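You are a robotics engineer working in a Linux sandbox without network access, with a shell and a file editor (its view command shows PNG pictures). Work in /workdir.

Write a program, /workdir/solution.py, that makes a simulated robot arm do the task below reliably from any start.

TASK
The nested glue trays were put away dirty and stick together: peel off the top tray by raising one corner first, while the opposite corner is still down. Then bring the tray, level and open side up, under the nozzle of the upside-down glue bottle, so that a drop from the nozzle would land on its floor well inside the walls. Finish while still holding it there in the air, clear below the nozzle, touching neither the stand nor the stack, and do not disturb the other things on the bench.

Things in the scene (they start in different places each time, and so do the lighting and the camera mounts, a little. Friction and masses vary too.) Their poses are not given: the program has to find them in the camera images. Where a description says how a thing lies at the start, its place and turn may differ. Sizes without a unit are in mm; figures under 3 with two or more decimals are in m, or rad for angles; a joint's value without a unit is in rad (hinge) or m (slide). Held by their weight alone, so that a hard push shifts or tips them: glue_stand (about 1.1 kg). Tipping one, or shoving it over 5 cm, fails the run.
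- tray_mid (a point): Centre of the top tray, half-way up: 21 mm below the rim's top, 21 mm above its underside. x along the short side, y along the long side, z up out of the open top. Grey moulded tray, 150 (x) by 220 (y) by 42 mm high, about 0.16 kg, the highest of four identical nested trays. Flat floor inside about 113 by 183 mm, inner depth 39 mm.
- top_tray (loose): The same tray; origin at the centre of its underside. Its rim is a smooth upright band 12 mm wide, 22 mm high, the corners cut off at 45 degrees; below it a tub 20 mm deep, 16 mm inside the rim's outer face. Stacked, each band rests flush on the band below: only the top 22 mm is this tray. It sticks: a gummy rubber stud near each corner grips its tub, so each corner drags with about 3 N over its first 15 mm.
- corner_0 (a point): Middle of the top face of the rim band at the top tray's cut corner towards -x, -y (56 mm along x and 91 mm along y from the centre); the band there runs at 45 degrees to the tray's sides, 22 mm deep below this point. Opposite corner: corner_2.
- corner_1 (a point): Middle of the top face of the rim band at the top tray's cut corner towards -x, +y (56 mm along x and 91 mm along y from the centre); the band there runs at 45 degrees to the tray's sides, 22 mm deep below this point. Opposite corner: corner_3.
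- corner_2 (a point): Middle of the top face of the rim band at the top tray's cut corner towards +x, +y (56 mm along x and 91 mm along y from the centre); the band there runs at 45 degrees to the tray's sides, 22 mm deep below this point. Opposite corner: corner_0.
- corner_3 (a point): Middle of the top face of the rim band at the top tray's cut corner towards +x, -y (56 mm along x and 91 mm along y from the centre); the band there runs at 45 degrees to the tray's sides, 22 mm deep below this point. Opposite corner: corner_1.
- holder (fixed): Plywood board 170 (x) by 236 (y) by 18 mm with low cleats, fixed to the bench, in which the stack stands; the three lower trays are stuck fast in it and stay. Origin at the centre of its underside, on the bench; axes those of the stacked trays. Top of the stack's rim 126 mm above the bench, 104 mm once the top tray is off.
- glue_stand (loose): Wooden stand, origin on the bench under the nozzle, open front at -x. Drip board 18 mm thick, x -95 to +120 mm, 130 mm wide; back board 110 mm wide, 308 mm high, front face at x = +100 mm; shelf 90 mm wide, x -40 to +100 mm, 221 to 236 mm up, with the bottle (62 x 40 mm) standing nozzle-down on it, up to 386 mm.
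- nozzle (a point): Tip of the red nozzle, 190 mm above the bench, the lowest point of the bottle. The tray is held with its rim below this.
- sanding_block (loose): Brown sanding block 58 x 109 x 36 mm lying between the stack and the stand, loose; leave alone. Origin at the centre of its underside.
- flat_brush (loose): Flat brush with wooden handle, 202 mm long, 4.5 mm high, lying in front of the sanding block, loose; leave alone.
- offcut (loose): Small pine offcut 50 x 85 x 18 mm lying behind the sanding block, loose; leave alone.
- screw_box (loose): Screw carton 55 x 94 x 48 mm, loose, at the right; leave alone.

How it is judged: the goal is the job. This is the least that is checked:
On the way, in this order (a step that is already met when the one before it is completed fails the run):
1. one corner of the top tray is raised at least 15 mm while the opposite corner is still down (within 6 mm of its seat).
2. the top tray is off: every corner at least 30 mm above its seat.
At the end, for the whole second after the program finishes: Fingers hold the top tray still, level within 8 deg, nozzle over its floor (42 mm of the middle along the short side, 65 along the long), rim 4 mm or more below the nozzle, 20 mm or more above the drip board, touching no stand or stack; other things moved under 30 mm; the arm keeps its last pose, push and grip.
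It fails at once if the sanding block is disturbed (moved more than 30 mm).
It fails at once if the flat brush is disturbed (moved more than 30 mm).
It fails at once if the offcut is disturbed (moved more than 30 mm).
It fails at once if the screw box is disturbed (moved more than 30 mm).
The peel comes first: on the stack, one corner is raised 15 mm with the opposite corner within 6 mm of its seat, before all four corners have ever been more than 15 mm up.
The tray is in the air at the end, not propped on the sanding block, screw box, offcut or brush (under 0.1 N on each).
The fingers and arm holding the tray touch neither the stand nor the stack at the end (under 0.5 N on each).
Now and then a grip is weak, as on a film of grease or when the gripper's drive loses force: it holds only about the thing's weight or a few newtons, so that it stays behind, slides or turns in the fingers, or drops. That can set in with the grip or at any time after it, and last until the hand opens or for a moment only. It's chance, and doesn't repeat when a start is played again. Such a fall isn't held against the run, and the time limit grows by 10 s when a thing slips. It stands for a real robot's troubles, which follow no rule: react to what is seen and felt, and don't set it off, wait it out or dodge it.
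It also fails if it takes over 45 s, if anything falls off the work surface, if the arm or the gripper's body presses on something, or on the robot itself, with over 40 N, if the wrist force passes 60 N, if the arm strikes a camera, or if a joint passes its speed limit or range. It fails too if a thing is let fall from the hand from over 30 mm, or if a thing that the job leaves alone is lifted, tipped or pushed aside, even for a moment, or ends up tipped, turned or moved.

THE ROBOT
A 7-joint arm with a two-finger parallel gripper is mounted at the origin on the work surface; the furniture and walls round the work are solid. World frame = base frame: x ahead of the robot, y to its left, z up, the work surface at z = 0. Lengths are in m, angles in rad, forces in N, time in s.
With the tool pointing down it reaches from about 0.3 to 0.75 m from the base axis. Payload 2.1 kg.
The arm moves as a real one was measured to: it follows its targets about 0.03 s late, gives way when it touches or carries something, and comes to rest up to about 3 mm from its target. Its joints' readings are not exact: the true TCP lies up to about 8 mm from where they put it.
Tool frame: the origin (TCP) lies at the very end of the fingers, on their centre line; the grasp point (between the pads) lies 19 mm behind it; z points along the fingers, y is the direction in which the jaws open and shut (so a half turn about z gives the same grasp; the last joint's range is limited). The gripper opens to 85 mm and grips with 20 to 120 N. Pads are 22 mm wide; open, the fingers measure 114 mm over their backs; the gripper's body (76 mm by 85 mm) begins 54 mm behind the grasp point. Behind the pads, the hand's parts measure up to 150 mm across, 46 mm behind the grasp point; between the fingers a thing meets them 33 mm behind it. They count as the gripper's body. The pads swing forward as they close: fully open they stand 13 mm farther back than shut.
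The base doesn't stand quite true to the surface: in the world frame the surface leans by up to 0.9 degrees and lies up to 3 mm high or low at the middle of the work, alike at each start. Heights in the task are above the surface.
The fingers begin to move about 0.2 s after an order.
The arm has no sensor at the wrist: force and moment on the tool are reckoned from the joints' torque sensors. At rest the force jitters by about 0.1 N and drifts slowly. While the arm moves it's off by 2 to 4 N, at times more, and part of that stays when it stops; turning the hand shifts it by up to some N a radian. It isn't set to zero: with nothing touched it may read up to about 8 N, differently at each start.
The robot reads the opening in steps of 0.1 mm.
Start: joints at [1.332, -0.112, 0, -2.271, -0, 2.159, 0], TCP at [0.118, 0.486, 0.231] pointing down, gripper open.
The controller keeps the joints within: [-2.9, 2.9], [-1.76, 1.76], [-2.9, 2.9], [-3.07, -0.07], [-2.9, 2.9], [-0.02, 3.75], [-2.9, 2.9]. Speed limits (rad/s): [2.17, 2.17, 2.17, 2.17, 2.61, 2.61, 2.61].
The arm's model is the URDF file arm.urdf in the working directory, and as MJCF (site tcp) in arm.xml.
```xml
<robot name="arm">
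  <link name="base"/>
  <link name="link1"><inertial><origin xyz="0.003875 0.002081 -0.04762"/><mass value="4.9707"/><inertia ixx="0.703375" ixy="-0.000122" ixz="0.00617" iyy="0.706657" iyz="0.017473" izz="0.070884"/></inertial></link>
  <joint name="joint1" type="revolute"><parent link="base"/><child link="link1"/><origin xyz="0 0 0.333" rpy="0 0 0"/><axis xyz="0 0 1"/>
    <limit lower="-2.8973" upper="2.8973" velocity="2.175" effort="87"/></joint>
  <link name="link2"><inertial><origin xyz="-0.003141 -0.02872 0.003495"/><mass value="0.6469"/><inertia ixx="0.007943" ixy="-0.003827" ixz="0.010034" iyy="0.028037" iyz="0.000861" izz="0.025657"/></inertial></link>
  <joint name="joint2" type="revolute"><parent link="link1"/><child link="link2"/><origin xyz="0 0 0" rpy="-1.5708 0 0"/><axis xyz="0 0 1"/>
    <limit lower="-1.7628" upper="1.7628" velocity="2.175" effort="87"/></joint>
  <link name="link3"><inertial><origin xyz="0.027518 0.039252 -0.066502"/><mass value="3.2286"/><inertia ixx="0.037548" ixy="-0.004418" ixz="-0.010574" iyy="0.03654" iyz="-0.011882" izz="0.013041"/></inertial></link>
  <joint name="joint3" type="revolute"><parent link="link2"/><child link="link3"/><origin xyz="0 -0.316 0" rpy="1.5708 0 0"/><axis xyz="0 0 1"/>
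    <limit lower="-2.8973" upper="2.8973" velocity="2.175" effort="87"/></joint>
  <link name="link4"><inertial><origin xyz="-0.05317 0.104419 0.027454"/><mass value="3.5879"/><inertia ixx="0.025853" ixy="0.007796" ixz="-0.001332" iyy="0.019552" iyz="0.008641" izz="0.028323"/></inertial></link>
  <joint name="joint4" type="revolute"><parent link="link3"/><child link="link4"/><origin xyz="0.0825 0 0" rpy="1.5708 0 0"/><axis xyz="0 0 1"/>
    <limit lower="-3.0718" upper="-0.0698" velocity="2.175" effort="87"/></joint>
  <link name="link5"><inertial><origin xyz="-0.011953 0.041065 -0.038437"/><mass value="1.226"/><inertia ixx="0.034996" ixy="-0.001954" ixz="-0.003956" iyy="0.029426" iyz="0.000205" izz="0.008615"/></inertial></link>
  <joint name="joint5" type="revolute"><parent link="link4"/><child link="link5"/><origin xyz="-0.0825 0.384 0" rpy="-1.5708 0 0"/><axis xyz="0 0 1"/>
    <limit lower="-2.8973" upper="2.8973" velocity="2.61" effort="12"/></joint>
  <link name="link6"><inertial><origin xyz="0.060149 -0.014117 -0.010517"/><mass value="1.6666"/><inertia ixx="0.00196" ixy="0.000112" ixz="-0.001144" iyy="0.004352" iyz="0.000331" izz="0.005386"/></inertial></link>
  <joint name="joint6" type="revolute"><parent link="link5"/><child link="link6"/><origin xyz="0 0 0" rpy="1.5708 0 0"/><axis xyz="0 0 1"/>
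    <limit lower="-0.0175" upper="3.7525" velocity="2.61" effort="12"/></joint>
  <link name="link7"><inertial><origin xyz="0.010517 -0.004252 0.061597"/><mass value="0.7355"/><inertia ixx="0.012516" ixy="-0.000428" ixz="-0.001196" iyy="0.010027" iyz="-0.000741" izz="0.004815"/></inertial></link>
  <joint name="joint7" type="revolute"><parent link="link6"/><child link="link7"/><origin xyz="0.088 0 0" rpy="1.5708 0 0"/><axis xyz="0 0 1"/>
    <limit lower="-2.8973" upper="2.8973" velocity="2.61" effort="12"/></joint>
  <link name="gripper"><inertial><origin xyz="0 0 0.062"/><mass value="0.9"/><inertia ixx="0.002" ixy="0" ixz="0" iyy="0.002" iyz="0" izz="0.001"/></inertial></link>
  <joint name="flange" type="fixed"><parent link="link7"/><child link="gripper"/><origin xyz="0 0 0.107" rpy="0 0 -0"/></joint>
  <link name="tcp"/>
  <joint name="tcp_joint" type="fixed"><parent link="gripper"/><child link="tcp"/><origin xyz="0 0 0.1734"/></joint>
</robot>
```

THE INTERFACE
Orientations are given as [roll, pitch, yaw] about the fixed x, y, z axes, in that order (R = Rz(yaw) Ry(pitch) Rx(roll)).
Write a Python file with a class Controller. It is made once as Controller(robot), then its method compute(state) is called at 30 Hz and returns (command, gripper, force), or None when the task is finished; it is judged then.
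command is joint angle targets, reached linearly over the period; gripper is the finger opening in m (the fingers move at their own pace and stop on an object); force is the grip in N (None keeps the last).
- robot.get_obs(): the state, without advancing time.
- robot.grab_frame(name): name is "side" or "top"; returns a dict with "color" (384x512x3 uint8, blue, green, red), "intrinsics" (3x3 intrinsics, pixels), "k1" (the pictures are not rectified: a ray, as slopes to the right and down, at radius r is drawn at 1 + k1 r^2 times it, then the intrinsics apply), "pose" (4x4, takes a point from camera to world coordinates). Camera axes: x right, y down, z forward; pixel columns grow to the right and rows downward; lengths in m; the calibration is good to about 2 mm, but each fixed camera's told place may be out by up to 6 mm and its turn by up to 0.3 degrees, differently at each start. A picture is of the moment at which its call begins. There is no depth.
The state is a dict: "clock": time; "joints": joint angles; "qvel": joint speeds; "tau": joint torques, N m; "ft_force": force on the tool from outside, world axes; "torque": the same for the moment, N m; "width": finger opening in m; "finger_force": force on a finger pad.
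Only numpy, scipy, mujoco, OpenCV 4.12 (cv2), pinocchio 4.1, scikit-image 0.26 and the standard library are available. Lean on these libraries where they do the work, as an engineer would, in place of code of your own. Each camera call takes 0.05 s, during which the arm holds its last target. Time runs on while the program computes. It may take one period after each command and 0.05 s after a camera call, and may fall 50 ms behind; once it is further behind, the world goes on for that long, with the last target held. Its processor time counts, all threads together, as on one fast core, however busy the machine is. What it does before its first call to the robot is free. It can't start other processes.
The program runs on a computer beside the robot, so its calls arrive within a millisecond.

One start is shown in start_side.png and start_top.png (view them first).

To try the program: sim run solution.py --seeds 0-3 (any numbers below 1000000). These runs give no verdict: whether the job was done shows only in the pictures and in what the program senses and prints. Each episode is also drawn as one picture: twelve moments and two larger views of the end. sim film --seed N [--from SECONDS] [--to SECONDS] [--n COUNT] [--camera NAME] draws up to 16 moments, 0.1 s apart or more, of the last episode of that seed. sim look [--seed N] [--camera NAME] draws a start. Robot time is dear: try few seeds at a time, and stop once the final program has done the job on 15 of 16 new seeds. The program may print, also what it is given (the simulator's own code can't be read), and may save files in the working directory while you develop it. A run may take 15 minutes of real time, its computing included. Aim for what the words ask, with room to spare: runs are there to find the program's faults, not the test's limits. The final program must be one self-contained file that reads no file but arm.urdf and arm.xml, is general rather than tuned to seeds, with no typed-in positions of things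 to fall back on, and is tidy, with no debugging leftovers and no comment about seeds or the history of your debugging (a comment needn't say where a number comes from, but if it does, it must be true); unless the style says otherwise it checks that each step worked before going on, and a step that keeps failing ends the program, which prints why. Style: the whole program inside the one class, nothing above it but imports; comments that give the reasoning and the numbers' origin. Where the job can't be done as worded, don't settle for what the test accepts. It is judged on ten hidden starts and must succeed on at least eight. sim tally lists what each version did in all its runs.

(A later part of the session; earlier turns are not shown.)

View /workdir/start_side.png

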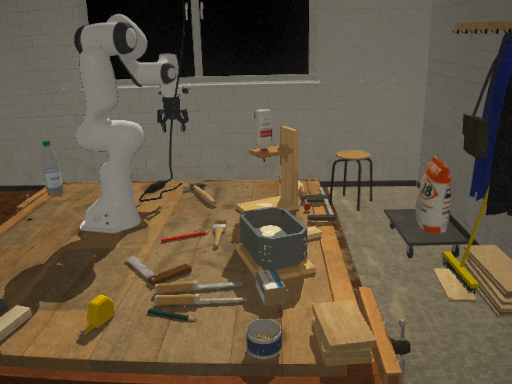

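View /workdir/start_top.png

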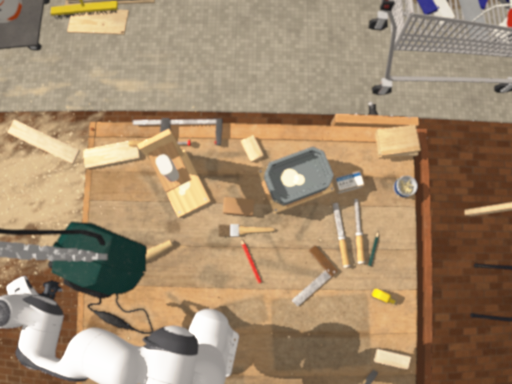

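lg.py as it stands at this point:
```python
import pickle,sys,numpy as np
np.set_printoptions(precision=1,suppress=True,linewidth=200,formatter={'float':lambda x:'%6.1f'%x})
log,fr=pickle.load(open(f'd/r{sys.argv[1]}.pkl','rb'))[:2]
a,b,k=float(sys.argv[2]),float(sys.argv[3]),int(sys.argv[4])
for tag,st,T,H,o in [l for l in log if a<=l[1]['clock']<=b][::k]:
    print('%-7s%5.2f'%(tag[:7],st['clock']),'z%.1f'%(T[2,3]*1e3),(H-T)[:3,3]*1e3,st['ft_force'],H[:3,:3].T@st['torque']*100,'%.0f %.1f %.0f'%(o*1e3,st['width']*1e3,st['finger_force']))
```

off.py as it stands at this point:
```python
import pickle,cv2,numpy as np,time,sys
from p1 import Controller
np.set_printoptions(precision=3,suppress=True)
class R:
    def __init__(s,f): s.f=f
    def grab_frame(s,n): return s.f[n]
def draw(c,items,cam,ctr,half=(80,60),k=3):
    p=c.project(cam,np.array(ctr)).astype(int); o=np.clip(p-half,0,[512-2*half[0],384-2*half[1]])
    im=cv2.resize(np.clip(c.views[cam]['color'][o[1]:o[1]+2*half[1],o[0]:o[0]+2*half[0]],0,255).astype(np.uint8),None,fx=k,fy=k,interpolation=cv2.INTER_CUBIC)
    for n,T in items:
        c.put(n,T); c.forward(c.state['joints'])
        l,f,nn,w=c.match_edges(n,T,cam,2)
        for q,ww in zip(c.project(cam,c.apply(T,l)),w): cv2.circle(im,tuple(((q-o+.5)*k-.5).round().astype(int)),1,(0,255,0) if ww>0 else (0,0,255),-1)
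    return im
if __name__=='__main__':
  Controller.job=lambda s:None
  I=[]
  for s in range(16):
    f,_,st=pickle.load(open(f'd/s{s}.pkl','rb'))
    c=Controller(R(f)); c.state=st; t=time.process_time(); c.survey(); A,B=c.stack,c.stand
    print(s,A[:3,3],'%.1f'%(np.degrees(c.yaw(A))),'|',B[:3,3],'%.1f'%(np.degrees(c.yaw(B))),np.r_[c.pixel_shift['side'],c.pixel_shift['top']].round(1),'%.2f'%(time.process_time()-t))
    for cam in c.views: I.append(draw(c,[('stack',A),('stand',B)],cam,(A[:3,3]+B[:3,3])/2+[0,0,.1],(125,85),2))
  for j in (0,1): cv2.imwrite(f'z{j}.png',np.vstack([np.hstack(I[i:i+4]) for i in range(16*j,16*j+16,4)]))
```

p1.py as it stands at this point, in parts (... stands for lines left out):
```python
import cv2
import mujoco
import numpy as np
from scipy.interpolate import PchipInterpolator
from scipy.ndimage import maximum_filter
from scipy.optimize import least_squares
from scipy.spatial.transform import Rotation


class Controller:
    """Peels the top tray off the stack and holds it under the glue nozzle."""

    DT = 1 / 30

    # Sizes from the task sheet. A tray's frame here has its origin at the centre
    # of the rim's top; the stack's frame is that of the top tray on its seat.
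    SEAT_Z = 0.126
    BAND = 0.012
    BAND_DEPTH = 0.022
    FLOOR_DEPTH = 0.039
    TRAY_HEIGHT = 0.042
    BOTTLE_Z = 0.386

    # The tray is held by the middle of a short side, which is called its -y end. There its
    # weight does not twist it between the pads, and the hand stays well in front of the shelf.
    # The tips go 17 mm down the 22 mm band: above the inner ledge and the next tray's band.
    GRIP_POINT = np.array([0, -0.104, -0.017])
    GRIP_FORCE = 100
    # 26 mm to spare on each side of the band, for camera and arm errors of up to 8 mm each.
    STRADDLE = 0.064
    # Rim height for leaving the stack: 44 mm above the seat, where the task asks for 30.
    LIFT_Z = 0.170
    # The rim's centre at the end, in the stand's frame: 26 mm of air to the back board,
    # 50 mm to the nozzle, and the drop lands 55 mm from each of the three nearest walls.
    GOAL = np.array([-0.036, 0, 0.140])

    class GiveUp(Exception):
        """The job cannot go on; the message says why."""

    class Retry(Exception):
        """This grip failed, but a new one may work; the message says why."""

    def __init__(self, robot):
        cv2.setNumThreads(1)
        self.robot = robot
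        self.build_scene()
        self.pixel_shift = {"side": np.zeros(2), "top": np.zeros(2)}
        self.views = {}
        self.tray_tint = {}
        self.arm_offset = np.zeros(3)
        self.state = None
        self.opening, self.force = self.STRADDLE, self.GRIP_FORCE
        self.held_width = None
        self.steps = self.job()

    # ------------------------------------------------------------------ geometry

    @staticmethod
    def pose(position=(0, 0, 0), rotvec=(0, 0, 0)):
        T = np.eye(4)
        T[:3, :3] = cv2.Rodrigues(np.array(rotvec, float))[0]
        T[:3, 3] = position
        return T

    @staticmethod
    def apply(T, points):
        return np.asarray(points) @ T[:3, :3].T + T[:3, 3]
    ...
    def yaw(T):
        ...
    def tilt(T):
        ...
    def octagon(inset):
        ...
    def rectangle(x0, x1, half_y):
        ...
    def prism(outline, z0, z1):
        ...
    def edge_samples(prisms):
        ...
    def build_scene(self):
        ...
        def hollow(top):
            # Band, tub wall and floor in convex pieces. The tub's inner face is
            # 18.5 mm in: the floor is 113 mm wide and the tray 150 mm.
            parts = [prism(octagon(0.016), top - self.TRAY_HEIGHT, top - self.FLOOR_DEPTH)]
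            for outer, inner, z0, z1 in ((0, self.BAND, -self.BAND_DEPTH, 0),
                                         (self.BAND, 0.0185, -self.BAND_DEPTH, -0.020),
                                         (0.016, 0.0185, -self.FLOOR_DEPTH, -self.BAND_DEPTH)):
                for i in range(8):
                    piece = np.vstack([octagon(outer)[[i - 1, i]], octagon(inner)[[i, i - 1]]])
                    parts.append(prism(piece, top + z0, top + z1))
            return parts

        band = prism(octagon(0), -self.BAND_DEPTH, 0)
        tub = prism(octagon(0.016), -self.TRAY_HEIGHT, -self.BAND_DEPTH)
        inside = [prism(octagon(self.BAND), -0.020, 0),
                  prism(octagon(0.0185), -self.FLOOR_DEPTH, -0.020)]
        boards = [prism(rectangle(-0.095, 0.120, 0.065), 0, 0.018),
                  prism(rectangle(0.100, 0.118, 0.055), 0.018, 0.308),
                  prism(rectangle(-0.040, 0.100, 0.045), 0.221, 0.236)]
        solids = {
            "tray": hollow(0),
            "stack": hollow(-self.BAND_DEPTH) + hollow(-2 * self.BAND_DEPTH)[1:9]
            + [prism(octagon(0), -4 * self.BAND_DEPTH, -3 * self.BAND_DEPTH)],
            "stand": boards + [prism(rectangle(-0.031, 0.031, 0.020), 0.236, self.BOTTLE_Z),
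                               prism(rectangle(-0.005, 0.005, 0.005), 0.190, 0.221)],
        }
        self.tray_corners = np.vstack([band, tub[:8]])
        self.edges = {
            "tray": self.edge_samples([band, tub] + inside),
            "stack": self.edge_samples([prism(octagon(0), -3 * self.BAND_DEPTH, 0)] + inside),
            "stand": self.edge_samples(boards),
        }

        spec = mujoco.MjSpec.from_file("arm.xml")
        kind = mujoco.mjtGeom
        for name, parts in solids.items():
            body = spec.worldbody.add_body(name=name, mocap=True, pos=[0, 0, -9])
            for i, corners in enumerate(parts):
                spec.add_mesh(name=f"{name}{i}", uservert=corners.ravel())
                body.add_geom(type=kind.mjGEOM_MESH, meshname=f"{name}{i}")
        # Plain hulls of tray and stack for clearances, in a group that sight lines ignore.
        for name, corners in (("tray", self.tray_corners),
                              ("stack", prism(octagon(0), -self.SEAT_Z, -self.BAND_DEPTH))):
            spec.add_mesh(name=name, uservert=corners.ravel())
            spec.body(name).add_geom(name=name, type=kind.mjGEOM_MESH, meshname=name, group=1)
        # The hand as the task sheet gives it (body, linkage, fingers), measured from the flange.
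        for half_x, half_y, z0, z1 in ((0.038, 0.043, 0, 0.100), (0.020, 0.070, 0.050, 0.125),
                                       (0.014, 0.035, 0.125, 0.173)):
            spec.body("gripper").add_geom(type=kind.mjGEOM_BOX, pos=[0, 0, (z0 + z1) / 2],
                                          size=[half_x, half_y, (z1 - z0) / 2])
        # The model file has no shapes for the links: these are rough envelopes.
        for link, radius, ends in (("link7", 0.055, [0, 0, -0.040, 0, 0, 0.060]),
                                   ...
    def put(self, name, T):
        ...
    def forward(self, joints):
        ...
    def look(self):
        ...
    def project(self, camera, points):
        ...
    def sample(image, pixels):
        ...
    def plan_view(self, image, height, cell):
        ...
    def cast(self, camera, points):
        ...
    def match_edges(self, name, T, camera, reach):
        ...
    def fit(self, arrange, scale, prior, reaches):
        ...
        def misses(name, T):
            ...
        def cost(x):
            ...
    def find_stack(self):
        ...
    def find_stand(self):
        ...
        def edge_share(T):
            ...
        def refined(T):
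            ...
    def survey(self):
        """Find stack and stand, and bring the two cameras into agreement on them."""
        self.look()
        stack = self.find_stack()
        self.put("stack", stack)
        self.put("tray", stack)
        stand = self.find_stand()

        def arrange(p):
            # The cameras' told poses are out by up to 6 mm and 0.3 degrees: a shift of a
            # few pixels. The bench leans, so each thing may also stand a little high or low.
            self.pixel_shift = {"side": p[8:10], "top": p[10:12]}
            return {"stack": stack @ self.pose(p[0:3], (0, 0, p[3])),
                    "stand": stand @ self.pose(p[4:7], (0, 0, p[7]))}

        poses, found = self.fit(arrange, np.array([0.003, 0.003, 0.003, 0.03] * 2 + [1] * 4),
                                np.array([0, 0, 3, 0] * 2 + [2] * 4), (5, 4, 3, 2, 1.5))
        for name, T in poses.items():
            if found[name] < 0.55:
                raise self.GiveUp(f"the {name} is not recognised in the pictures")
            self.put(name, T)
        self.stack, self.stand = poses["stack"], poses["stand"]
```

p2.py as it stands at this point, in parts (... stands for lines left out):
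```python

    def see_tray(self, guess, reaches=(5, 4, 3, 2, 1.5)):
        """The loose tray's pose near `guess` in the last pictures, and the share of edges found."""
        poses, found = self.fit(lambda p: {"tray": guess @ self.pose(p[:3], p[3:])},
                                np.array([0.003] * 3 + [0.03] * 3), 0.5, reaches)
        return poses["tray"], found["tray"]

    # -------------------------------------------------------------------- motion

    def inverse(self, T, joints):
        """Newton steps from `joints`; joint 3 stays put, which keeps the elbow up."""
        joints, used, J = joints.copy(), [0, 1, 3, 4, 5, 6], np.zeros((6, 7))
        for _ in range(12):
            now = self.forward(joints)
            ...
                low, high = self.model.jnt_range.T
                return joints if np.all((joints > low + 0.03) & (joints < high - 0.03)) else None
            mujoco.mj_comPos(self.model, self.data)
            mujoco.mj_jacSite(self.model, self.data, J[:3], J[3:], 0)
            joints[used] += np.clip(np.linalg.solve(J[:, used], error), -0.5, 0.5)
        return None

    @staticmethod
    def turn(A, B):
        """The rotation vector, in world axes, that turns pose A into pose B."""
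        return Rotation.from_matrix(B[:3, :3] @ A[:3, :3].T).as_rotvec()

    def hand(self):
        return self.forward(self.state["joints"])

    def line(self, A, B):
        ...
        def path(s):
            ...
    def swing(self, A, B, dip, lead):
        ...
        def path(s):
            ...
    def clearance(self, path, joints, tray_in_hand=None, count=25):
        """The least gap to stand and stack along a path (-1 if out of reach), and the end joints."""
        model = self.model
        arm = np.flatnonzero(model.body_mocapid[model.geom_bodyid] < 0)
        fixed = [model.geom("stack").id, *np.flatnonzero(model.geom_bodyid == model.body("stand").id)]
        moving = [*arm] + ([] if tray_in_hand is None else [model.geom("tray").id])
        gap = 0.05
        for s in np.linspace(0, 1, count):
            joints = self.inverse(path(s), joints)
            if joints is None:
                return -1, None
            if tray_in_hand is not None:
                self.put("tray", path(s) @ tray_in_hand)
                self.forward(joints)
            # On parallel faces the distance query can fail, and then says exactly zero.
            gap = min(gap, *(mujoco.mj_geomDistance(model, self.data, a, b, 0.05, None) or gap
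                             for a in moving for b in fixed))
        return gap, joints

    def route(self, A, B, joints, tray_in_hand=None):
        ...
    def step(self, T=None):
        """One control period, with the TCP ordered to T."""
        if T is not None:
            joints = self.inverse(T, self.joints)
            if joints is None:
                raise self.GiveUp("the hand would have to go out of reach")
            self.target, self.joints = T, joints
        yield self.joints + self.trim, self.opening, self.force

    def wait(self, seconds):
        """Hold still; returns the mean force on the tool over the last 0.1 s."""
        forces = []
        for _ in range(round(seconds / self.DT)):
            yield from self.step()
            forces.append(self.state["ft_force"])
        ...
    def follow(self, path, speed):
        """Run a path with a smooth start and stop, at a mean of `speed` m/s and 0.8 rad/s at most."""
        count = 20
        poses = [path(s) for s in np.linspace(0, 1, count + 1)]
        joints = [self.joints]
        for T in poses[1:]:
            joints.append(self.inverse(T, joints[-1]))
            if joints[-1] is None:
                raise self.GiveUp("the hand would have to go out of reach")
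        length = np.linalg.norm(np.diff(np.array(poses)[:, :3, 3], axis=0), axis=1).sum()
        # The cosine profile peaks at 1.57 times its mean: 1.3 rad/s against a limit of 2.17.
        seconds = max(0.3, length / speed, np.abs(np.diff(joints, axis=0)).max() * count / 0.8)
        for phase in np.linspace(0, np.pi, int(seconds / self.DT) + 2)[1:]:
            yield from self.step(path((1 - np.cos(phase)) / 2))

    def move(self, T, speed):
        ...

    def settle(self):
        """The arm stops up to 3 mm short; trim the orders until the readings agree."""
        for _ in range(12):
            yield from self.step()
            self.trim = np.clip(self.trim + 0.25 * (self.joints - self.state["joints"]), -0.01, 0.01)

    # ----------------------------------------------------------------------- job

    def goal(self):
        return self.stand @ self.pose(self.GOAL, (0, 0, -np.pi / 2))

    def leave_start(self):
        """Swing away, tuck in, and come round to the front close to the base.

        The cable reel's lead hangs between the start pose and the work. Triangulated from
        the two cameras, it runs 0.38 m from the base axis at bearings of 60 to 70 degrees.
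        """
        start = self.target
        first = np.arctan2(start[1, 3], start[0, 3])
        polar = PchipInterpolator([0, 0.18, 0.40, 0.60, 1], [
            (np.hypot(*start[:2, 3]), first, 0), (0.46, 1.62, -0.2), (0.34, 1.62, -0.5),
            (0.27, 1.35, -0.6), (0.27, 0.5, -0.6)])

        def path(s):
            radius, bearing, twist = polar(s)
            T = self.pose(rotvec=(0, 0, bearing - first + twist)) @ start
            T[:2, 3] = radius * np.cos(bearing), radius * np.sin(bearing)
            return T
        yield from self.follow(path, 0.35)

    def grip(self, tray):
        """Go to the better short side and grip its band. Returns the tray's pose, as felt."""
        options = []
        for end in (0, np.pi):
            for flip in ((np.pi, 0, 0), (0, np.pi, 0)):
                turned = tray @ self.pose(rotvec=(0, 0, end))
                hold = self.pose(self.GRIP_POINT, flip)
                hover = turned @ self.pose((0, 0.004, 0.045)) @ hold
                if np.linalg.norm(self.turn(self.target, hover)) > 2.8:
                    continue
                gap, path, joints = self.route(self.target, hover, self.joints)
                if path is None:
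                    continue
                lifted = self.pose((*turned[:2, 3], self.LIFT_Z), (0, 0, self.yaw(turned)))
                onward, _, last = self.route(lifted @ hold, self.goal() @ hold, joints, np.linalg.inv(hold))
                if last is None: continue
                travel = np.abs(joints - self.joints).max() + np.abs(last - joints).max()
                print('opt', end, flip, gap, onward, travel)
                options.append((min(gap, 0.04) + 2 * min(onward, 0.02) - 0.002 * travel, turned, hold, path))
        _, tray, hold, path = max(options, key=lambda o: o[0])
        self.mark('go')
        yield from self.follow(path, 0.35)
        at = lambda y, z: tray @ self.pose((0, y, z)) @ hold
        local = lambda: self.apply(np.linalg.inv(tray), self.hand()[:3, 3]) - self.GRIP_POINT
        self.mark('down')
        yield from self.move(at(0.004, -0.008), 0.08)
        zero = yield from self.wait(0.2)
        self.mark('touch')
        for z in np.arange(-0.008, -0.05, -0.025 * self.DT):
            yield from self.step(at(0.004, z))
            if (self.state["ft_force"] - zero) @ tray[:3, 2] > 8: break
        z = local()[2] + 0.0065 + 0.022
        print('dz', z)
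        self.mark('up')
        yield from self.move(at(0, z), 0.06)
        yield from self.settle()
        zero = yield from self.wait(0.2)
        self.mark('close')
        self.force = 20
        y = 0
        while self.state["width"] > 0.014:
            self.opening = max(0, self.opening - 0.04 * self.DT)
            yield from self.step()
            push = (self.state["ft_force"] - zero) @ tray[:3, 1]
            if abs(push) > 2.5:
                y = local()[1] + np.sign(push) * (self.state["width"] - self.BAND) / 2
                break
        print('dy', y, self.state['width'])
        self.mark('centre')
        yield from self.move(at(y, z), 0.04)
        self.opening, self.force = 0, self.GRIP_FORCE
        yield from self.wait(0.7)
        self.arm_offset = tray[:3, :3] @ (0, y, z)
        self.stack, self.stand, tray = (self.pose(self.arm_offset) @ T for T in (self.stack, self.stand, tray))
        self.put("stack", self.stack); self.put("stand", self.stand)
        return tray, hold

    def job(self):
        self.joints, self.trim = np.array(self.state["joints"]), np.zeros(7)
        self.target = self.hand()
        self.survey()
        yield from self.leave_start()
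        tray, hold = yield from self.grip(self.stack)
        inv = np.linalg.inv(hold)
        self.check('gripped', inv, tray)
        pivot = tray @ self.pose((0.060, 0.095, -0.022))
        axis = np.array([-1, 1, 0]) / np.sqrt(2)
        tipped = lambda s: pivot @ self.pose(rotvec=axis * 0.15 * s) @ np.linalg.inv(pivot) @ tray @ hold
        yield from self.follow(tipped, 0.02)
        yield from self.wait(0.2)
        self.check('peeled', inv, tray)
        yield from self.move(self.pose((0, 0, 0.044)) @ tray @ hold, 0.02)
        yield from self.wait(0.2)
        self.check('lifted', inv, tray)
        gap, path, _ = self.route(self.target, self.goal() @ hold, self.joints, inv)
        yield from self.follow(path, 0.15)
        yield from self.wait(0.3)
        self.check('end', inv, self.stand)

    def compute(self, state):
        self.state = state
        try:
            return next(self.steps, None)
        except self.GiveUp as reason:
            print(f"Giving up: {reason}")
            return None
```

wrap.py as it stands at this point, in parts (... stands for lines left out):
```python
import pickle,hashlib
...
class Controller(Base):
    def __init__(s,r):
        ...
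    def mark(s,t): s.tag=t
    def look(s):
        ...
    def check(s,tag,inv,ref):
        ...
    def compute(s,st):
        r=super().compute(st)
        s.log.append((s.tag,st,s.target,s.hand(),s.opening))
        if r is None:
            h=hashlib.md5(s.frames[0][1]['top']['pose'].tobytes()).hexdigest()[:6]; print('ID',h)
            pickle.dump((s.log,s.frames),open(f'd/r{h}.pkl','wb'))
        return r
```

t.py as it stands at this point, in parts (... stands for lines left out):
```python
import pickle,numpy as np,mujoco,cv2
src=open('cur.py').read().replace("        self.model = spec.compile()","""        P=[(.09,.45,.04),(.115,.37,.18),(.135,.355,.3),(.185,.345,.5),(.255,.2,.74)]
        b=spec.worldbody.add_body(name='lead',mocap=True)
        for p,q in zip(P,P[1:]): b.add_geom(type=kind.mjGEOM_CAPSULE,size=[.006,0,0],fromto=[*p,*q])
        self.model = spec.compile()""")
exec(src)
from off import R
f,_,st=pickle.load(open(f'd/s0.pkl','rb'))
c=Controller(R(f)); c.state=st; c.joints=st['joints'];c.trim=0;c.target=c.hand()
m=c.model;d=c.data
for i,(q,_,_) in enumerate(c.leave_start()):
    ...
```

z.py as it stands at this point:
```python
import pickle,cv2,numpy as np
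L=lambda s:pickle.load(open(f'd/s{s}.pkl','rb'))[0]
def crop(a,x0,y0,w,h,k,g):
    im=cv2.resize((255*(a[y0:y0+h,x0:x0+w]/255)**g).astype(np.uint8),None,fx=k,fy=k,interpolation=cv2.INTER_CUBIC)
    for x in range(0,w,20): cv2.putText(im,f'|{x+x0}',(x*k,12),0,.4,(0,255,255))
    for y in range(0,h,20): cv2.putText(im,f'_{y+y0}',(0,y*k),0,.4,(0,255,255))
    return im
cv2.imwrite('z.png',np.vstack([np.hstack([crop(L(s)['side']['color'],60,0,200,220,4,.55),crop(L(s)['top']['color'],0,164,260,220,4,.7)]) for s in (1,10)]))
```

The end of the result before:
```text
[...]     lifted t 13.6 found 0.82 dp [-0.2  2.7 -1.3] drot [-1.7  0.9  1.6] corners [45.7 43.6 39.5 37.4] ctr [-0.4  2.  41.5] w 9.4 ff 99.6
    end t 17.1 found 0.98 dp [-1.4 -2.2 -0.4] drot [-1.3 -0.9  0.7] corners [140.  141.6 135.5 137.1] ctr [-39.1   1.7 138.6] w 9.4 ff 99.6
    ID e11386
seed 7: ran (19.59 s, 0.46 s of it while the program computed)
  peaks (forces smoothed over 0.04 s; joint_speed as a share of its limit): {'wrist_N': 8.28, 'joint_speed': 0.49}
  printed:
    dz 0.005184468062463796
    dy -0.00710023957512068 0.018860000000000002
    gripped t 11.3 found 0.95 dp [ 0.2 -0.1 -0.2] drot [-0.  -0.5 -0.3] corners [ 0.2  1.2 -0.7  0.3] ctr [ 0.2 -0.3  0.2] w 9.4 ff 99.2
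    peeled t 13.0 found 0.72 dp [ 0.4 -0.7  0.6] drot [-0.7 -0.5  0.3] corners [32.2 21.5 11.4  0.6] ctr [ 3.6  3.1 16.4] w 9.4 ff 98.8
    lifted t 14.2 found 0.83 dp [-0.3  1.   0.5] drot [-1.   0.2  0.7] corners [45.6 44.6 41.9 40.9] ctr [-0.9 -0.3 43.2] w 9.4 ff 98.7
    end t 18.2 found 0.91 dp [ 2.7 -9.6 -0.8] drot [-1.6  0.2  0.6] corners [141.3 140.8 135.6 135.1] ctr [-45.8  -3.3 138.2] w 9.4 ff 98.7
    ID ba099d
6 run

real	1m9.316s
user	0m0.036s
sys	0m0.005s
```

```bash
cd /workdir; python3 lg.py 42abf7 10.3 12.6 2
cat > cal.py <<'E'

Base2=Controller
class Controller(Base2):
    def job(s):
        s.joints, s.trim = np.array(s.state["joints"]), np.zeros(7); s.target = s.hand(); s.survey()
        yield from s.leave_start()
        tray=s.stack; hold=s.pose(s.GRIP_POINT,(np.pi,0,0)); at=lambda y,z: tray@s.pose((0,y,z))@hold
        yield from s.follow(s.route(s.target,at(0,.045),s.joints)[1],.3)
        for name,w,y,z0 in (('floor64',.064,0,-.008),('rim',0.0,-.005,.035),('floor12',.012,.035,0),('floor64mid',.064,.1,-.008)):
            s.opening=w; yield from s.move(at(y,.045),.1); yield from s.wait(.6); yield from s.move(at(y,z0),.08); zero=yield from s.wait(.2)
            for z in np.arange(z0,-.05,-.025/30):
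                yield from s.step(at(y,z))
                if (s.state['ft_force']-zero)[2]>8: break
            print(name,s.hand()[2,3]); yield from s.move(at(y,.045),.1)
E
cat dev.py cal.py > dev2.py; sim run dev2.py --seeds 0
```

```text
close  10.30 z115.5 [   0.6   -0.2   -0.1] [   1.0   -0.4   -0.8] [  -1.8   -2.4    1.2] 19 28.2 0
close  10.37 z115.5 [   0.6   -0.2   -0.1] [   0.9   -0.3   -1.0] [  -1.8   -1.6    1.2] 16 25.5 0
close  10.43 z115.5 [   0.6   -0.2   -0.1] [   0.9   -0.2   -0.9] [  -2.1   -2.3    0.6] 13 22.8 0
close  10.50 z115.5 [   0.6   -0.2   -0.1] [   0.9   -0.3   -0.6] [  -2.5   -2.6    0.9] 11 20.1 0
close  10.57 z115.5 [   0.6   -0.2   -0.1] [   0.9   -0.2   -0.8] [  -1.6   -3.6    1.4] 8 17.5 0
close  10.63 z115.5 [   0.6   -0.2   -0.1] [   0.8   -0.1   -0.8] [  -1.7   -2.4    0.8] 5 14.8 0
centre 10.70 z115.5 [   0.6   -0.4   -0.0] [   2.3   -3.1   -2.9] [ -78.3   18.1    1.3] 5 12.2 1
centre 10.77 z115.5 [   0.5   -0.5    0.0] [   1.1   -1.3    0.1] [ -30.8   -6.8   10.2] 5 11.5 20
centre 10.83 z115.5 [   0.5   -0.5    0.0] [   0.9   -1.4   -0.1] [ -40.8  -12.4    9.9] 5 11.5 20
centre 10.90 z115.5 [   0.5   -0.5    0.0] [   1.0   -1.6   -0.4] [ -38.4   -9.2    9.6] 5 11.5 20
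centre 10.97 z115.5 [   0.5   -0.5    0.0] [   1.0   -1.4   -0.2] [ -38.1  -10.2    9.2] 5 11.5 20
centre 11.03 z115.5 [   0.6   -0.6    0.6] [   1.0   -2.1   -1.9] [ -52.1  -19.8   10.9] 0 9.3 100
centre 11.10 z115.5 [   0.6   -0.6    0.7] [   1.0   -1.1    1.9] [ -19.3  -16.5   10.3] 0 9.3 100
centre 11.17 z115.5 [   0.6   -0.6    0.7] [   0.9   -1.0    1.9] [ -16.5  -16.6   10.3] 0 9.3 100
centre 11.23 z115.5 [   0.6   -0.6    0.7] [   0.8   -1.3    1.9] [ -18.0  -16.8   10.7] 0 9.3 100
centre 11.30 z115.5 [   0.6   -0.6    0.7] [   0.9   -1.2    1.8] [ -17.6  -17.4   10.7] 0 9.3 100
centre 11.37 z115.5 [   0.6   -0.6    0.7] [   0.9   -0.9    2.0] [ -18.6  -16.8   11.1] 0 9.3 100
centre 11.43 z115.5 [   0.6   -0.6    0.7] [   0.9   -1.1    2.6] [ -32.1  -16.0   15.2] 0 9.3 100
centre 11.50 z115.5 [   0.6   -0.6    0.8] [   1.4   -1.9   -2.1] [ -50.6   -2.6   11.4] 0 10.0 79
centre 11.57 z115.5 [   0.5   -0.6    0.7] [   1.1   -1.9   -1.1] [ -49.5   -3.6    9.9] 0 11.6 15
centre 11.63 z115.5 [   0.5   -0.6    0.7] [   1.2   -1.9   -0.6] [ -46.9   -3.0    9.6] 0 11.7 12
gripped11.70 z115.5 [   0.5   -0.6    0.6] [   1.3   -2.0   -0.6] [ -47.1   -3.2   10.0] 0 11.7 12
gripped11.87 z115.8 [   0.5   -0.6    0.3] [   1.2   -2.1   -0.8] [ -46.7   -2.5    9.3] 0 11.7 12
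gripped11.93 z116.4 [   0.5   -0.6   -0.3] [   1.5   -1.9   -0.8] [ -46.9   -2.1    9.0] 0 11.7 12
gripped12.00 z117.3 [   0.6   -0.6   -1.1] [   1.6   -2.1   -1.4] [ -57.1   -1.2    6.4] 0 11.7 12
gripped12.07 z118.5 [   0.8   -0.5   -1.9] [   1.0   -2.1   -3.4] [ -63.8  -14.3    9.0] 0 9.3 100
gripped12.13 z119.9 [   0.7   -0.5   -3.0] [   1.8   -1.7   -5.3] [ -73.7   -9.9    6.1] 0 9.3 100
gripped12.20 z121.5 [   0.8   -0.6   -4.1] [   1.3   -1.4   -5.0] [ -72.8  -30.5    6.0] 0 9.3 100
gripped12.27 z123.3 [   0.8   -0.7   -4.6] [   1.8   -2.0   -5.1] [ -79.0  -34.1    5.3] 0 9.3 100
gripped12.33 z125.2 [   0.6   -0.7   -4.8] [   2.3   -2.3   -6.5] [ -82.4  -35.1    4.0] 0 9.3 100
gripped12.40 z127.2 [   0.5   -0.7   -5.0] [   1.8   -2.6   -5.3] [ -89.4  -37.1    6.4] 0 9.3 100
gripped12.47 z129.2 [   0.5   -0.8   -5.1] [   1.3   -2.7   -5.7] [ -92.6  -53.5    6.0] 0 9.3 100
gripped12.53 z131.2 [   0.5   -0.8   -5.0] [   0.9   -1.5   -5.2] [ -85.4  -61.2    3.5] 0 9.3 100
gripped12.60 z133.2 [   0.7   -0.9   -4.5] [   1.7   -1.7   -4.5] [ -82.4  -52.3    4.7] 0 9.3 100
seed 0: ran (19.17 s, 0.47 s of it while the program computed)
  peaks (forces smoothed over 0.04 s; joint_speed as a share of its limit): {'wrist_N': 10.01, 'joint_speed': 0.49}
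  printed:
    floor64 0.08591600253618878
    rim 0.13111697007833556
    floor12 0.09222777859593961
    floor64mid 0.08579774763819037
    ID 1dd1f2
seed 0 drawn, picture: /workdir/pics/film_27_0.png
1 run
```

```bash
cd /workdir; python3 - <<'E'
p1=open('p1.py').read(); p2=open('p2.py').read()
p1=p1.replace("import least_squares","import differential_evolution, least_squares")
p1=p1.replace('''    """Peels the top tray off the stack and holds it under the glue nozzle."""
''','''    """Peels the top tray off the stack and holds it under the glue nozzle.

    Stack and stand are found by fitting their edges to both pictures. The fingers feel
    for the tray's floor and band, grip the band, tip the tray about one corner, lift it
    and carry it to the stand. Each stage is checked by sight and feel; after a slip the
    tray is put down or looked for, and gripped anew.

    The job is written as generators that yield one command per control period.
    """
''')
p1=p1.replace('''    BOTTLE_Z = 0.386

''','''    BOTTLE_Z = 0.386
    CORNERS = np.array([(-0.056, -0.091, 0), (-0.056, 0.091, 0), (0.056, 0.091, 0), (0.056, -0.091, 0)])

''',1)
p1=p1.replace('''    # Rim height for leaving''','''    # At that opening the tips stand this far behind the TCP (measured by touching the
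    # tray's floor with the fingers so opened, and with them shut to the band's width).
    TIP_SETBACK = 0.0063
    # Twice the 4 N by which the force reading is off while the arm moves.
    TOUCH_FORCE = 8
    # Rim height for leaving''')
p1=p1.replace('''
    class GiveUp''','''    # A correct fit found 70 % or more of its expected edges in trials.
    WELL_SEEN = 0.5
    # The tucked hand's distance from the base axis and its bearing, where it hides
    # nothing of the work from either camera.
    TUCK, TUCK_BEARING = 0.27, 0.5

    class GiveUp''',1)
p1=p1.replace("found[name] < 0.55","found[name] < self.WELL_SEEN")
a=p1.index("        self.pixel_shift = {\"side\": np.zeros"); b=p1.index("    # ------------------------------------------------------------------ geometry")
p1=p1[:a]+'''        self.pixel_shift = {"side": np.zeros(2), "top": np.zeros(2)}
        self.views, self.first_views, self.tray_tint = {}, {}, {}
        self.stack = self.stand = self.lookout = None
        # Where the arm's readings put a thing, less where the cameras put it.
        self.arm_offset = np.zeros(3)
        self.state = self.target = self.joints = None
        self.trim = np.zeros(7)
        self.opening, self.force = self.STRADDLE, self.GRIP_FORCE
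        # The TCP's pose in the tray's frame while the tray is held, else None.
        self.hold = None
        self.steps = self.job()

    def compute(self, state):
        self.state = state
        try:
            return next(self.steps, None)
        except self.GiveUp as reason:
            print(f"Giving up: {reason}.")
            return None

'''+p1[b:]
p1=p1.replace('''        # The hand as the task''','''        spec.worldbody.add_geom(name="bench", type=kind.mjGEOM_PLANE, size=[1, 1, 1], group=1)
        # The hand as the task''').replace("# Plain hulls of tray and stack for clearances,","# Plain shapes of tray, stack and bench for clearances,")
p1=p1.replace('''        self.look()
        stack = self.find_stack()''','''        self.look()
        self.first_views = dict(self.views)
        stack = self.find_stack()''')

vision='''
    def see_tray(self, guess, prior):
        """The tray's pose near `guess` in the last pictures, and the share of its edges found."""
        poses, found = self.fit(lambda p: {"tray": guess @ self.pose(p[:3], p[3:])},
                                np.array([0.003] * 3 + [0.03] * 3), prior, (5, 4, 3, 2, 1.5))
        return poses["tray"], found["tray"]

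    def outline(self, camera, points):
        return cv2.convexHull(np.round(self.project(camera, points)).astype(np.int32))

    def tray_evidence(self, camera):
        """Per pixel: 1 where wood has turned grey, -1 where no tray can be, 0 where one may be."""
        # Wood is warmer than the trays by 0.4 or more.
        grey, was_grey = (cv2.medianBlur(views[camera]["warmth"], 3) < self.tray_tint[camera] + 0.25
                          for views in (self.views, self.first_views))
        new = cv2.morphologyEx(np.uint8(grey & ~was_grey), cv2.MORPH_OPEN, np.ones((3, 3)))
        # Closing fills in the dried glue on the tray's floor.
        empty = 1 - cv2.morphologyEx(np.uint8(grey), cv2.MORPH_CLOSE, np.ones((13, 1)))
        for part in self.stand_uprights:
            cv2.fillConvexPoly(empty, self.outline(camera, self.apply(self.stand, part)), 0)
        return new.astype(np.float32) - empty

    def find_tray(self, last):
        """Find the tray after it has left the hand, however it lies; `last` is where it left it."""
        self.look()
        evidence = {camera: self.tray_evidence(camera) for camera in self.views}

        def support(T):
            total, corners = 0, self.apply(T, self.tray_corners)
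            for camera, image in evidence.items():
                hull = np.clip(self.outline(camera, corners), 0, np.int32(image.shape[::-1]) - 1)
                x, y, w, h = cv2.boundingRect(hull)
                mask = cv2.fillConvexPoly(np.zeros((h, w), np.float32), hull - np.int32([x, y]), 1)
                total += np.sum(mask * image[y:y + h, x:x + w])
            return total

        def lying(p):
            return self.pose(p[:3], (p[3], p[4], 0)) @ self.pose(rotvec=(0, 0, p[5]))

        # Search all six freedoms round the largest new patch of grey.
        plan, grid = self.plan_view(np.maximum(evidence["top"], 0), self.SEAT_Z / 2, 0.005)
        plan = cv2.GaussianBlur(plan, (0, 0), 10)
        x, y, _ = grid[np.unravel_index(np.argmax(plan), plan.shape)]
        bounds = [(x - 0.1, x + 0.1), (y - 0.1, y + 0.1), (0.03, self.LIFT_Z), (-0.9, 0.9), (-0.9, 0.9)]
        guesses = [self.stack, last] + [
            lying(differential_evolution(lambda p: -support(lying(p)), bounds + [(yaw - 1, yaw + 1)],
                                         popsize=7, maxiter=45, polish=False, seed=0).x)
            for yaw in (self.yaw(last), self.yaw(last) + np.pi / 2)]
        sightings = []
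        for guess in guesses:
            T, found = self.see_tray(guess, 0.5)
            # A pose sunk into the stack is the second tray, not ours.
            offset = T[:3, 3] - self.stack[:3, 3]
            if found > self.WELL_SEEN and (np.hypot(*offset[:2]) > 0.05 or offset[2] > -0.010):
                # A tray covers about 4000 pixels of the two pictures.
                sightings.append((found + support(T) / 4000, T))
        if not sightings:
            raise self.GiveUp("the tray is nowhere to be seen lying open side up")
        return max(sightings, key=lambda sighting: sighting[0])[1]

'''
motion=p2[p2.index("    # -------------------------------------------------------------------- motion"):p2.index("    # ----------------------------------------------------------------------- job")]
motion=motion.replace('''        arm = np.flatnonzero(model.body_mocapid[model.geom_bodyid] < 0)
        fixed = [model.geom("stack").id, *np.flatnonzero(model.geom_bodyid == model.body("stand").id)]
''','''        arm = np.flatnonzero(model.body_rootid[model.geom_bodyid] == model.body("link1").id)
        stand = np.flatnonzero(model.geom_bodyid == model.body("stand").id)
        fixed = [model.geom("bench").id, model.geom("stack").id, *stand]
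''').replace("The least gap to stand and stack along a path (-1 if out of reach), and the end joints.","A path's least gap to stand, stack and bench (-1 if out of reach), and its end joints.")
motion=motion.replace('''        yield self.joints + self.trim, self.opening, self.force
''','''        yield self.joints + self.trim, self.opening, self.force
        if self.hold is not None:
            # The gripped band reads 9.4 mm; a tray that tips out wedges the jaws apart.
            if self.state["width"] < 0.005:
                raise self.Retry("the tray slipped out of the fingers")
            if self.state["width"] > 0.016:
                raise self.Retry("the tray is askew in the fingers")
''').replace('"""One control period, with the TCP ordered to T."""','"""One control period, with the TCP ordered to T, feeling whether the tray is still held."""')
motion=motion.replace('''            joints = self.inverse(T, self.joints)
            if joints is None:
                raise self.GiveUp("the hand would have to go out of reach")
            self.target, self.joints = T, joints
''','''            self.target, self.joints = T, self.reach(T, self.joints)
''').replace('''            joints.append(self.inverse(T, joints[-1]))
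            if joints[-1] is None:
                raise self.GiveUp("the hand would have to go out of reach")
''','''            joints.append(self.reach(T, joints[-1]))
''').replace('''    @staticmethod
    def turn(''','''    def reach(self, T, joints):
        joints = self.inverse(T, joints)
        if joints is None:
            raise self.GiveUp("the hand would have to go out of reach")
        return joints

    @staticmethod
    def turn(''')
motion+='''    def probe(self, T, speed=0.025):
        """Creep straight to T, stopping early on meeting resistance. Returns whether it did."""
        travel = T[:3, 3] - self.target[:3, 3]
        length = max(np.linalg.norm(travel), 0.005)
        path = self.line(self.target, T)
        zero = yield from self.wait(0.2)
        for s in np.linspace(0, 1, int(length / speed / self.DT) + 2)[1:]:
            yield from self.step(path(s))
            if (zero - self.state["ft_force"]) @ travel / length > self.TOUCH_FORCE:
                return True
        return False

    def travel(self, T, speed):
        """Swing to T by a clear route."""
        load = None if self.hold is None else np.linalg.inv(self.hold)
        gap, path, _ = self.route(self.target, T, self.joints, load)
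        if gap < 0.003:
            raise self.GiveUp("there is no clear way past the stand and the stack")
        yield from self.follow(path, speed)

'''
job='''    # ----------------------------------------------------------------------- job

    def job(self):
        self.joints, self.target = np.array(self.state["joints"]), self.hand()
        self.survey()
        yield from self.leave_start()
        tray, blocked = self.stack, []
        for tries_left in (3, 2, 1, 0):
            try:
                yield from self.grip(tray, blocked)
                if self.seat_under(self.held()) is not None:
                    yield from self.peel()
                yield from self.lift()
                yield from self.present()
                return
            except self.Retry as reason:
                if not tries_left:
                    raise self.GiveUp(f"four grips failed, the last because {reason}")
                print(f"{self.state['clock']:.1f} s: {reason}; gripping anew.")
            tray = yield from self.release(tray)
            yield from self.travel(self.lookout, 0.35)
            tray = self.find_tray(tray)

    def leave_start(self):
        """Swing away, tuck in, and come round to the front close to the base.

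        The cable reel's lead hangs between the start pose and the work. Triangulated from
        the two cameras it runs 0.38 m from the base axis; the tucked wrist reaches 0.34 m.
        The twist turns the knob on the wrist's side away from it.
        """
        start = self.target
        first = np.arctan2(start[1, 3], start[0, 3])
        polar = PchipInterpolator([0, 0.18, 0.40, 0.60, 1], [
            (np.hypot(*start[:2, 3]), first, 0), (0.46, first + 0.29, -0.2), (0.34, first + 0.29, -0.5),
            (self.TUCK, first, -0.6), (self.TUCK, self.TUCK_BEARING, -0.6)])

        def path(s):
            radius, bearing, twist = polar(s)
            T = self.pose(rotvec=(0, 0, bearing - first + twist)) @ start
            T[:2, 3] = radius * np.cos(bearing), radius * np.sin(bearing)
            return T
        yield from self.follow(path, 0.35)
        self.lookout = self.target

    def goal(self, short=0):
        """The tray under the nozzle, its long side pointing at the back board."""
        return self.stand @ self.pose(self.GOAL - (short, 0, 0), (0, 0, -np.pi / 2))

    def held(self):
        """Where the tray is if it has not moved in the fingers."""
        return self.hand() @ np.linalg.inv(self.hold)

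    def seat_under(self, tray):
        """The seat, turned the tray's way round, if the tray is in or squarely over it."""
        for seat in (self.stack, self.stack @ self.pose(rotvec=(0, 0, np.pi))):
            apart = self.apply(tray, self.CORNERS) - self.apply(seat, self.CORNERS)
            if np.abs(apart[:, :2]).max() < 0.012:
                return seat
        return None

    def raised(self, tray):
        """Each corner's height above the seat."""
        return self.apply(tray, self.CORNERS)[:, 2] - self.stack[2, 3]

    def lifted(self, tray):
        """Level above where the tray lies: over the stack's top, or lower if by the nozzle."""
        by_nozzle = np.linalg.norm(tray[:2, 3] - self.stand[:2, 3]) < 0.13
        height = self.goal()[2, 3] if by_nozzle else self.stack[2, 3] + self.LIFT_Z - self.SEAT_Z
        return self.pose((*tray[:2, 3], height), (0, 0, self.yaw(tray)))

    def choose_grip(self, tray, blocked):
        """Of two ends and two turns of the hand, take the roomiest for fetching and carrying.

        Returns the tray's pose with that end at -y, the hold, and the path to 45 mm above it.
        """
        options = []
        for end in (0, np.pi):
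            turned = tray @ self.pose(rotvec=(0, 0, end))
            for flip in ((np.pi, 0, 0), (0, np.pi, 0)):
                hold = self.pose(self.GRIP_POINT, flip)
                hover = turned @ self.pose((0, 0, 0.045)) @ hold
                fetch, path, joints = self.route(self.target, hover, self.joints)
                if fetch < 0.010:
                    continue
                descend, _ = self.clearance(self.line(hover, turned @ hold), joints, count=4)
                carry, _, last = self.route(self.lifted(turned) @ hold, self.goal() @ hold,
                                            joints, np.linalg.inv(hold))
                if min(descend + 0.010, carry) < 0.003:
                    continue
                # Room counts up to what is ample; then the higher end and the least turning.
                turning = np.abs(joints - self.joints).max() + np.abs(last - joints).max()
                merit = min(fetch, 0.04) + 2 * min(carry, 0.02) + 0.2 * hover[2, 3] - 0.002 * turning
                merit -= sum(np.linalg.norm(spot - hover[:2, 3]) < 0.05 for spot in blocked)
                options.append((merit, turned, hold, path))
        if not options:
            raise self.GiveUp("neither short side of the tray can be reached safely")
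        return max(options, key=lambda option: option[0])[1:]

    def grip(self, tray, blocked):
        """Straddle the band, find it by touch and grip it. Bad spots are added to `blocked`."""
        seated = self.seat_under(tray) is not None and np.abs(self.raised(tray)).max() < 0.005
        tray, hold, path = self.choose_grip(self.stack if seated else tray, blocked)

        def at(y, z):
            return tray @ self.pose((0, y, z)) @ hold

        def offset():
            return self.apply(np.linalg.inv(tray), self.hand()[:3, 3]) - self.GRIP_POINT

        def refuse(reason):
            blocked.append(self.target[:2, 3])
            return self.Retry(reason)

        yield from self.follow(path, 0.35)
        y = z = 0
        if seated:
            # The height must be right to 2 mm: take it from the floor, with the inner finger.
            floor = -self.FLOOR_DEPTH - self.GRIP_POINT[2] - self.TIP_SETBACK
            if (yield from self.probe(at(0, floor + 0.018), 0.06)):
                raise refuse("a finger was stopped above the tray's floor")
            if not (yield from self.probe(at(0, floor - 0.015))):
                raise refuse("the tray's floor was not felt")
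            z = offset()[2] - floor
            yield from self.move(at(0, z), 0.06)
        elif (yield from self.probe(at(0, 0), 0.04)):
            # A loose tray would rock under a touch, so the cameras' height has to do.
            raise refuse("something is in the fingers' way")
        yield from self.settle()

        # Close slowly with the arm at rest, where the force reading is good to 0.1 N. The first
        # pad to touch tells how far off centre the band is; a loose tray just slides.
        zero = yield from self.wait(0.2)
        self.force = 20
        for self.opening in np.arange(self.STRADDLE, 0.004, -0.04 * self.DT):
            yield from self.step()
            push = (self.state["ft_force"] - zero) @ tray[:3, 1]
            if abs(push) > 2.5:
                y = offset()[1] + np.sign(push) * (self.state["width"] - self.BAND) / 2
                yield from self.move(at(y, z), 0.04)
                break
        self.opening, self.force = 0, self.GRIP_FORCE
        yield from self.wait(0.4 + self.state["width"] / 0.1)
        if not 0.007 < self.state["width"] < 0.0135:
            raise refuse("the fingers did not close on the band")

        if seated:
            # From here on the cameras speak in the arm's own, slightly wrong, coordinates.
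            shift = self.pose(tray[:3, :3] @ (0, y, z))
            self.arm_offset += shift[:3, 3]
            self.stack, self.stand = shift @ self.stack, shift @ self.stand
            self.put("stack", self.stack)
            self.put("stand", self.stand)
        self.hold = hold
        self.check_squeeze()

    def check_squeeze(self):
        if self.state["finger_force"] < self.GRIP_FORCE / 2:
            raise self.Retry("the grip is weak")

    def inspect(self):
        """Let the arm stop, check that the hold is sound, and return the tray's pose as seen."""
        yield from self.wait(0.2)
        self.check_squeeze()
        self.look()
        expected = self.held()
        tray, found = self.see_tray(expected, 2)
        slip = np.linalg.inv(expected) @ tray
        # More than half of the 17 mm of band must still be between the pads.
        sunk = self.GRIP_POINT[2] - self.apply(slip, self.GRIP_POINT)[2]
        if found < self.WELL_SEEN or sunk > 0.008 or self.tilt(slip) > 12:
            raise self.Retry("the tray has shifted in the fingers")
        return tray

    def peel(self):
        """Hinge the tray on the lower edge of corner 2's band, which raises corner 0."""
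        seat = self.seat_under(self.held())
        outward = np.array([1, 1, 0]) / np.sqrt(2)
        hinge = self.CORNERS[2] + outward * self.BAND / 2 - (0, 0, self.BAND_DEPTH)
        # Corner 0 is 214 mm from the hinge: 0.15 rad raises it 32 mm, twice the studs' 15 mm.
        tipped = seat @ self.pose(hinge, 0.15 * np.cross((0, 0, 1), outward)) @ self.pose(-hinge)
        yield from self.move(tipped @ self.hold, 0.02)
        heights = self.raised((yield from self.inspect()))
        if heights[0] < 0.020 or heights[2] > heights[0] / 3:
            raise self.Retry("the corner did not peel up")

    def lift(self):
        on_stack = self.seat_under(self.held()) is not None
        yield from self.move(self.lifted(self.held()) @ self.hold, 0.02 if on_stack else 0.07)
        tray = yield from self.inspect()
        if on_stack and self.raised(tray).min() < 0.032:
            raise self.Retry("the tray did not come clear of the stack")

    def present(self):
        """Carry the tray to just short of the goal, then put it right by sight."""
        # Stopping 12 mm short leaves room to the back board for the arm's errors.
        near = self.goal(0.012) @ self.hold
        if self.inverse(near, self.joints) is None:
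            near = self.goal() @ self.hold
        yield from self.travel(near, 0.15)
        tray = yield from self.inspect()
        for _ in range(3):
            before = np.linalg.inv(self.hand()) @ tray
            yield from self.move(self.goal() @ np.linalg.inv(tray) @ self.target, 0.04)
            tray = yield from self.inspect()
            creep = np.linalg.norm((self.hand() @ before - tray)[:3, 3])
            miss = np.linalg.norm((self.goal() - tray)[:3, 3])
            if creep < 0.003 and miss < 0.008 and self.tilt(tray) < 3:
                print(f"Holding the tray under the nozzle: {1000 * miss:.0f} mm from the aim, "
                      f"{self.tilt(tray):.1f} degrees from level.")
                return
        raise self.Retry("the tray does not stay put under the nozzle")

    def release(self, tray):
        """Put the tray down if it is still in the fingers, and back off. Returns its likely pose."""
        if self.hold is not None:
            tray, hold, self.hold = self.held(), self.hold, None
            if self.state["width"] > 0.005:
                rest = self.seat_under(tray)
                if rest is None:
                    rest = self.pose((*tray[:2, 3], self.stand[2, 3] + self.TRAY_HEIGHT),
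                                     (0, 0, self.yaw(tray)))
                yield from self.probe(rest @ hold, 0.05)
                tray = self.hand() @ np.linalg.inv(hold)
        # The fingers open only a little until they are above whatever lies beside the tray.
        self.opening = max(self.state["width"], 0.030)
        yield from self.wait(0.5)
        yield from self.move(self.target @ self.pose((0, 0, -0.04)), 0.1)
        self.opening = self.STRADDLE
        upright = self.pose((*self.target[:2, 3], max(self.target[2, 3], self.LIFT_Z)),
                            (0, 0, self.yaw(self.target))) @ self.pose(rotvec=(np.pi, 0, 0))
        yield from self.move(upright, 0.2)
        return tray
'''
open('solution.py','w').write(p1+vision+motion+job)
E
cat > wrap.py <<'E'


import pickle,hashlib
np.set_printoptions(precision=1,suppress=True,linewidth=200)
Base=Controller
class Controller(Base):
    def __init__(s,r):
        s.log=[];s.frames=[];s.tag='';super().__init__(r)
        for n in('grip','peel','lift','present','release'):
            def w(*a,f=getattr(s,n),n=n):
                s.tag=n; s.t0=s.state['clock']; return f(*a)
            setattr(s,n,w)
    def look(s):
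        super().look(); s.frames.append((s.tag,{k:dict(v) for k,v in s.views.items()},s.state,s.stack,s.stand,dict(s.pixel_shift),dict(s.tray_tint)))
    def find_tray(s,last):
        s.tag='find'; s.last=last
        try: T=super().find_tray(last)
        finally: s.dump()
        print('  -> tray',T[:3,3]*1e3,'tilt %.1f'%s.tilt(T)); return T
    def see_tray(s,g,p):
        T,f=super().see_tray(g,p); D=np.linalg.inv(g)@T
        print(s.tag,'t%.1f f%.2f'%(s.state['clock'],f),'dp',D[:3,3]*1e3,'dr',np.degrees(s.turn(np.eye(4),D)),*(('at',(np.linalg.inv(s.stand)@T)[:3,3]*1e3) if s.tag=='present' else ('up',s.raised(T)*1e3)),'w%.1f'%(s.state['width']*1e3))
        return T,f
    def dump(s):
        h=hashlib.md5(s.frames[0][1]['top']['pose'].tobytes()).hexdigest()[:6]
        pickle.dump((s.log,s.frames,getattr(s,'last',None)),open(f'd/r{h}.pkl','wb')); return h
    def compute(s,st):
        r=super().compute(st)
        s.log.append((s.tag,st,s.target,s.hand(),s.opening))
        if r is None:
            H=[l[1] for l in s.log if l[0] in('peel','lift','present')]
            print('ID',s.dump(),'minff %.0f'%min([h['finger_force'] for h in H]+[999]))
        return r
E
cat > t.py <<'E'
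import pickle,numpy as np,mujoco,cv2,time
src=open('solution.py').read().replace("        self.model = spec.compile()","""        P=[(.09,.45,.04),(.115,.37,.18),(.135,.355,.3),(.185,.345,.5),(.255,.2,.74)]
        b=spec.worldbody.add_body(name='lead',mocap=True)
        for p,q in zip(P,P[1:]): b.add_geom(type=kind.mjGEOM_CAPSULE,size=[.006,0,0],fromto=[*p,*q],group=1)
        self.model = spec.compile()""")
exec(src)
from off import R
for s in range(16):
    f,_,st=pickle.load(open(f'd/s{s}.pkl','rb'))
    c=Controller(R(f)); c.state=st; c.joints=st['joints'];c.target=c.hand();c.survey()
    m=c.model;d=c.data;arm=np.flatnonzero(m.body_rootid[m.geom_bodyid]==1)
    def run(g,hold=None):
        o={}
        for q,_,_ in g:
            H=c.forward(q)
            if hold is not None: c.put('tray',H@np.linalg.inv(hold));c.forward(q)
            for n in('lead','stand','stack'):
              for a in [*arm]+([m.geom('tray').id] if hold is not None else []):
                for b in np.flatnonzero(m.geom_bodyid==m.body(n).id):
                    o[n]=min(o.get(n,(999,)),(round(1e3*(mujoco.mj_geomDistance(m,d,a,b,.2,None) or 1)),m.body(m.geom_bodyid[a]).name))
        return o,round(float(q[0]),2)
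    list(c.leave_start());t=time.process_time()
    T,hold,path=c.choose_grip(c.stack,[]);t=time.process_time()-t
    a=run(c.follow(path,.35));list(c.move(c.lifted(T)@hold,.1));c.hold=hold;c.state=dict(st,width=.01)
    print(s,'%.2f'%t,a,run(c.travel(c.goal(.012)@hold,.15),hold))
E
OMP_NUM_THREADS=1 python3 t.py | tr -d "'"
```

```text
0 0.33 ({lead: (96, link5), stand: (120, link7), stack: (50, gripper)}, -0.04) ({lead: (164, link5), stand: (29, tray), stack: (19, tray)}, -0.63)
1 0.39 ({lead: (98, link7), stand: (57, gripper), stack: (50, gripper)}, -0.45) ({lead: (135, link5), stand: (25, tray), stack: (23, tray)}, 0.32)
2 0.38 ({lead: (98, link7), stand: (54, gripper), stack: (50, gripper)}, -0.44) ({lead: (120, link5), stand: (35, tray), stack: (24, tray)}, 0.42)
3 0.41 ({lead: (98, link7), stand: (50, gripper), stack: (50, gripper)}, -0.49) ({lead: (147, link5), stand: (32, link7), stack: (22, tray)}, 0.16)
4 0.40 ({lead: (98, link7), stand: (68, link7), stack: (50, gripper)}, -0.21) ({lead: (166, link4), stand: (22, tray), stack: (21, tray)}, -0.51)
5 0.28 ({lead: (98, link7), stand: (48, gripper), stack: (50, gripper)}, -0.29) ({lead: (111, link5), stand: (30, link7), stack: (23, tray)}, 0.44)
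6 0.26 ({lead: (88, link5), stand: (166, gripper), stack: (50, gripper)}, 0.09) ({lead: (138, link5), stand: (31, tray), stack: (23, tray)}, -0.43)
7 0.15 ({lead: (98, link7), stand: (74, gripper), stack: (50, gripper)}, -0.69) ({lead: (146, link5), stand: (30, tray), stack: (24, tray)}, 0.21)
8 0.28 ({lead: (84, link5), stand: (176, gripper), stack: (50, gripper)}, 0.09) ({lead: (130, link4), stand: (24, tray), stack: (22, tray)}, -0.71)
9 0.38 ({lead: (98, link7), stand: (55, gripper), stack: (50, gripper)}, -0.42) ({lead: (147, link5), stand: (34, tray), stack: (24, tray)}, 0.31)
10 0.09 ({lead: (97, link5), stand: (178, link7), stack: (50, gripper)}, -0.12) ({lead: (159, link4), stand: (29, tray), stack: (23, tray)}, -0.55)
11 0.27 ({lead: (98, link7), stand: (66, gripper), stack: (50, gripper)}, -0.65) ({lead: (190, link5), stand: (26, tray), stack: (24, tray)}, 0.09)
12 0.44 ({lead: (98, link7), stand: (63, gripper), stack: (50, gripper)}, -0.34) ({lead: (146, link5), stand: (33, tray), stack: (23, tray)}, 0.24)
13 0.34 ({lead: (97, link5), stand: (66, gripper), stack: (50, gripper)}, -0.37) ({lead: (75, link5), stand: (22, tray), stack: (24, tray)}, 0.41)
14 0.55 ({lead: (98, link7), stand: (53, gripper), stack: (50, gripper)}, -0.47) ({lead: (128, link5), stand: (25, tray), stack: (24, tray)}, 0.38)
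15 0.35 ({lead: (94, link5), stand: (48, gripper), stack: (50, gripper)}, -0.38) ({lead: (79, link5), stand: (31, link7), stack: (24, tray)}, 0.54)
```

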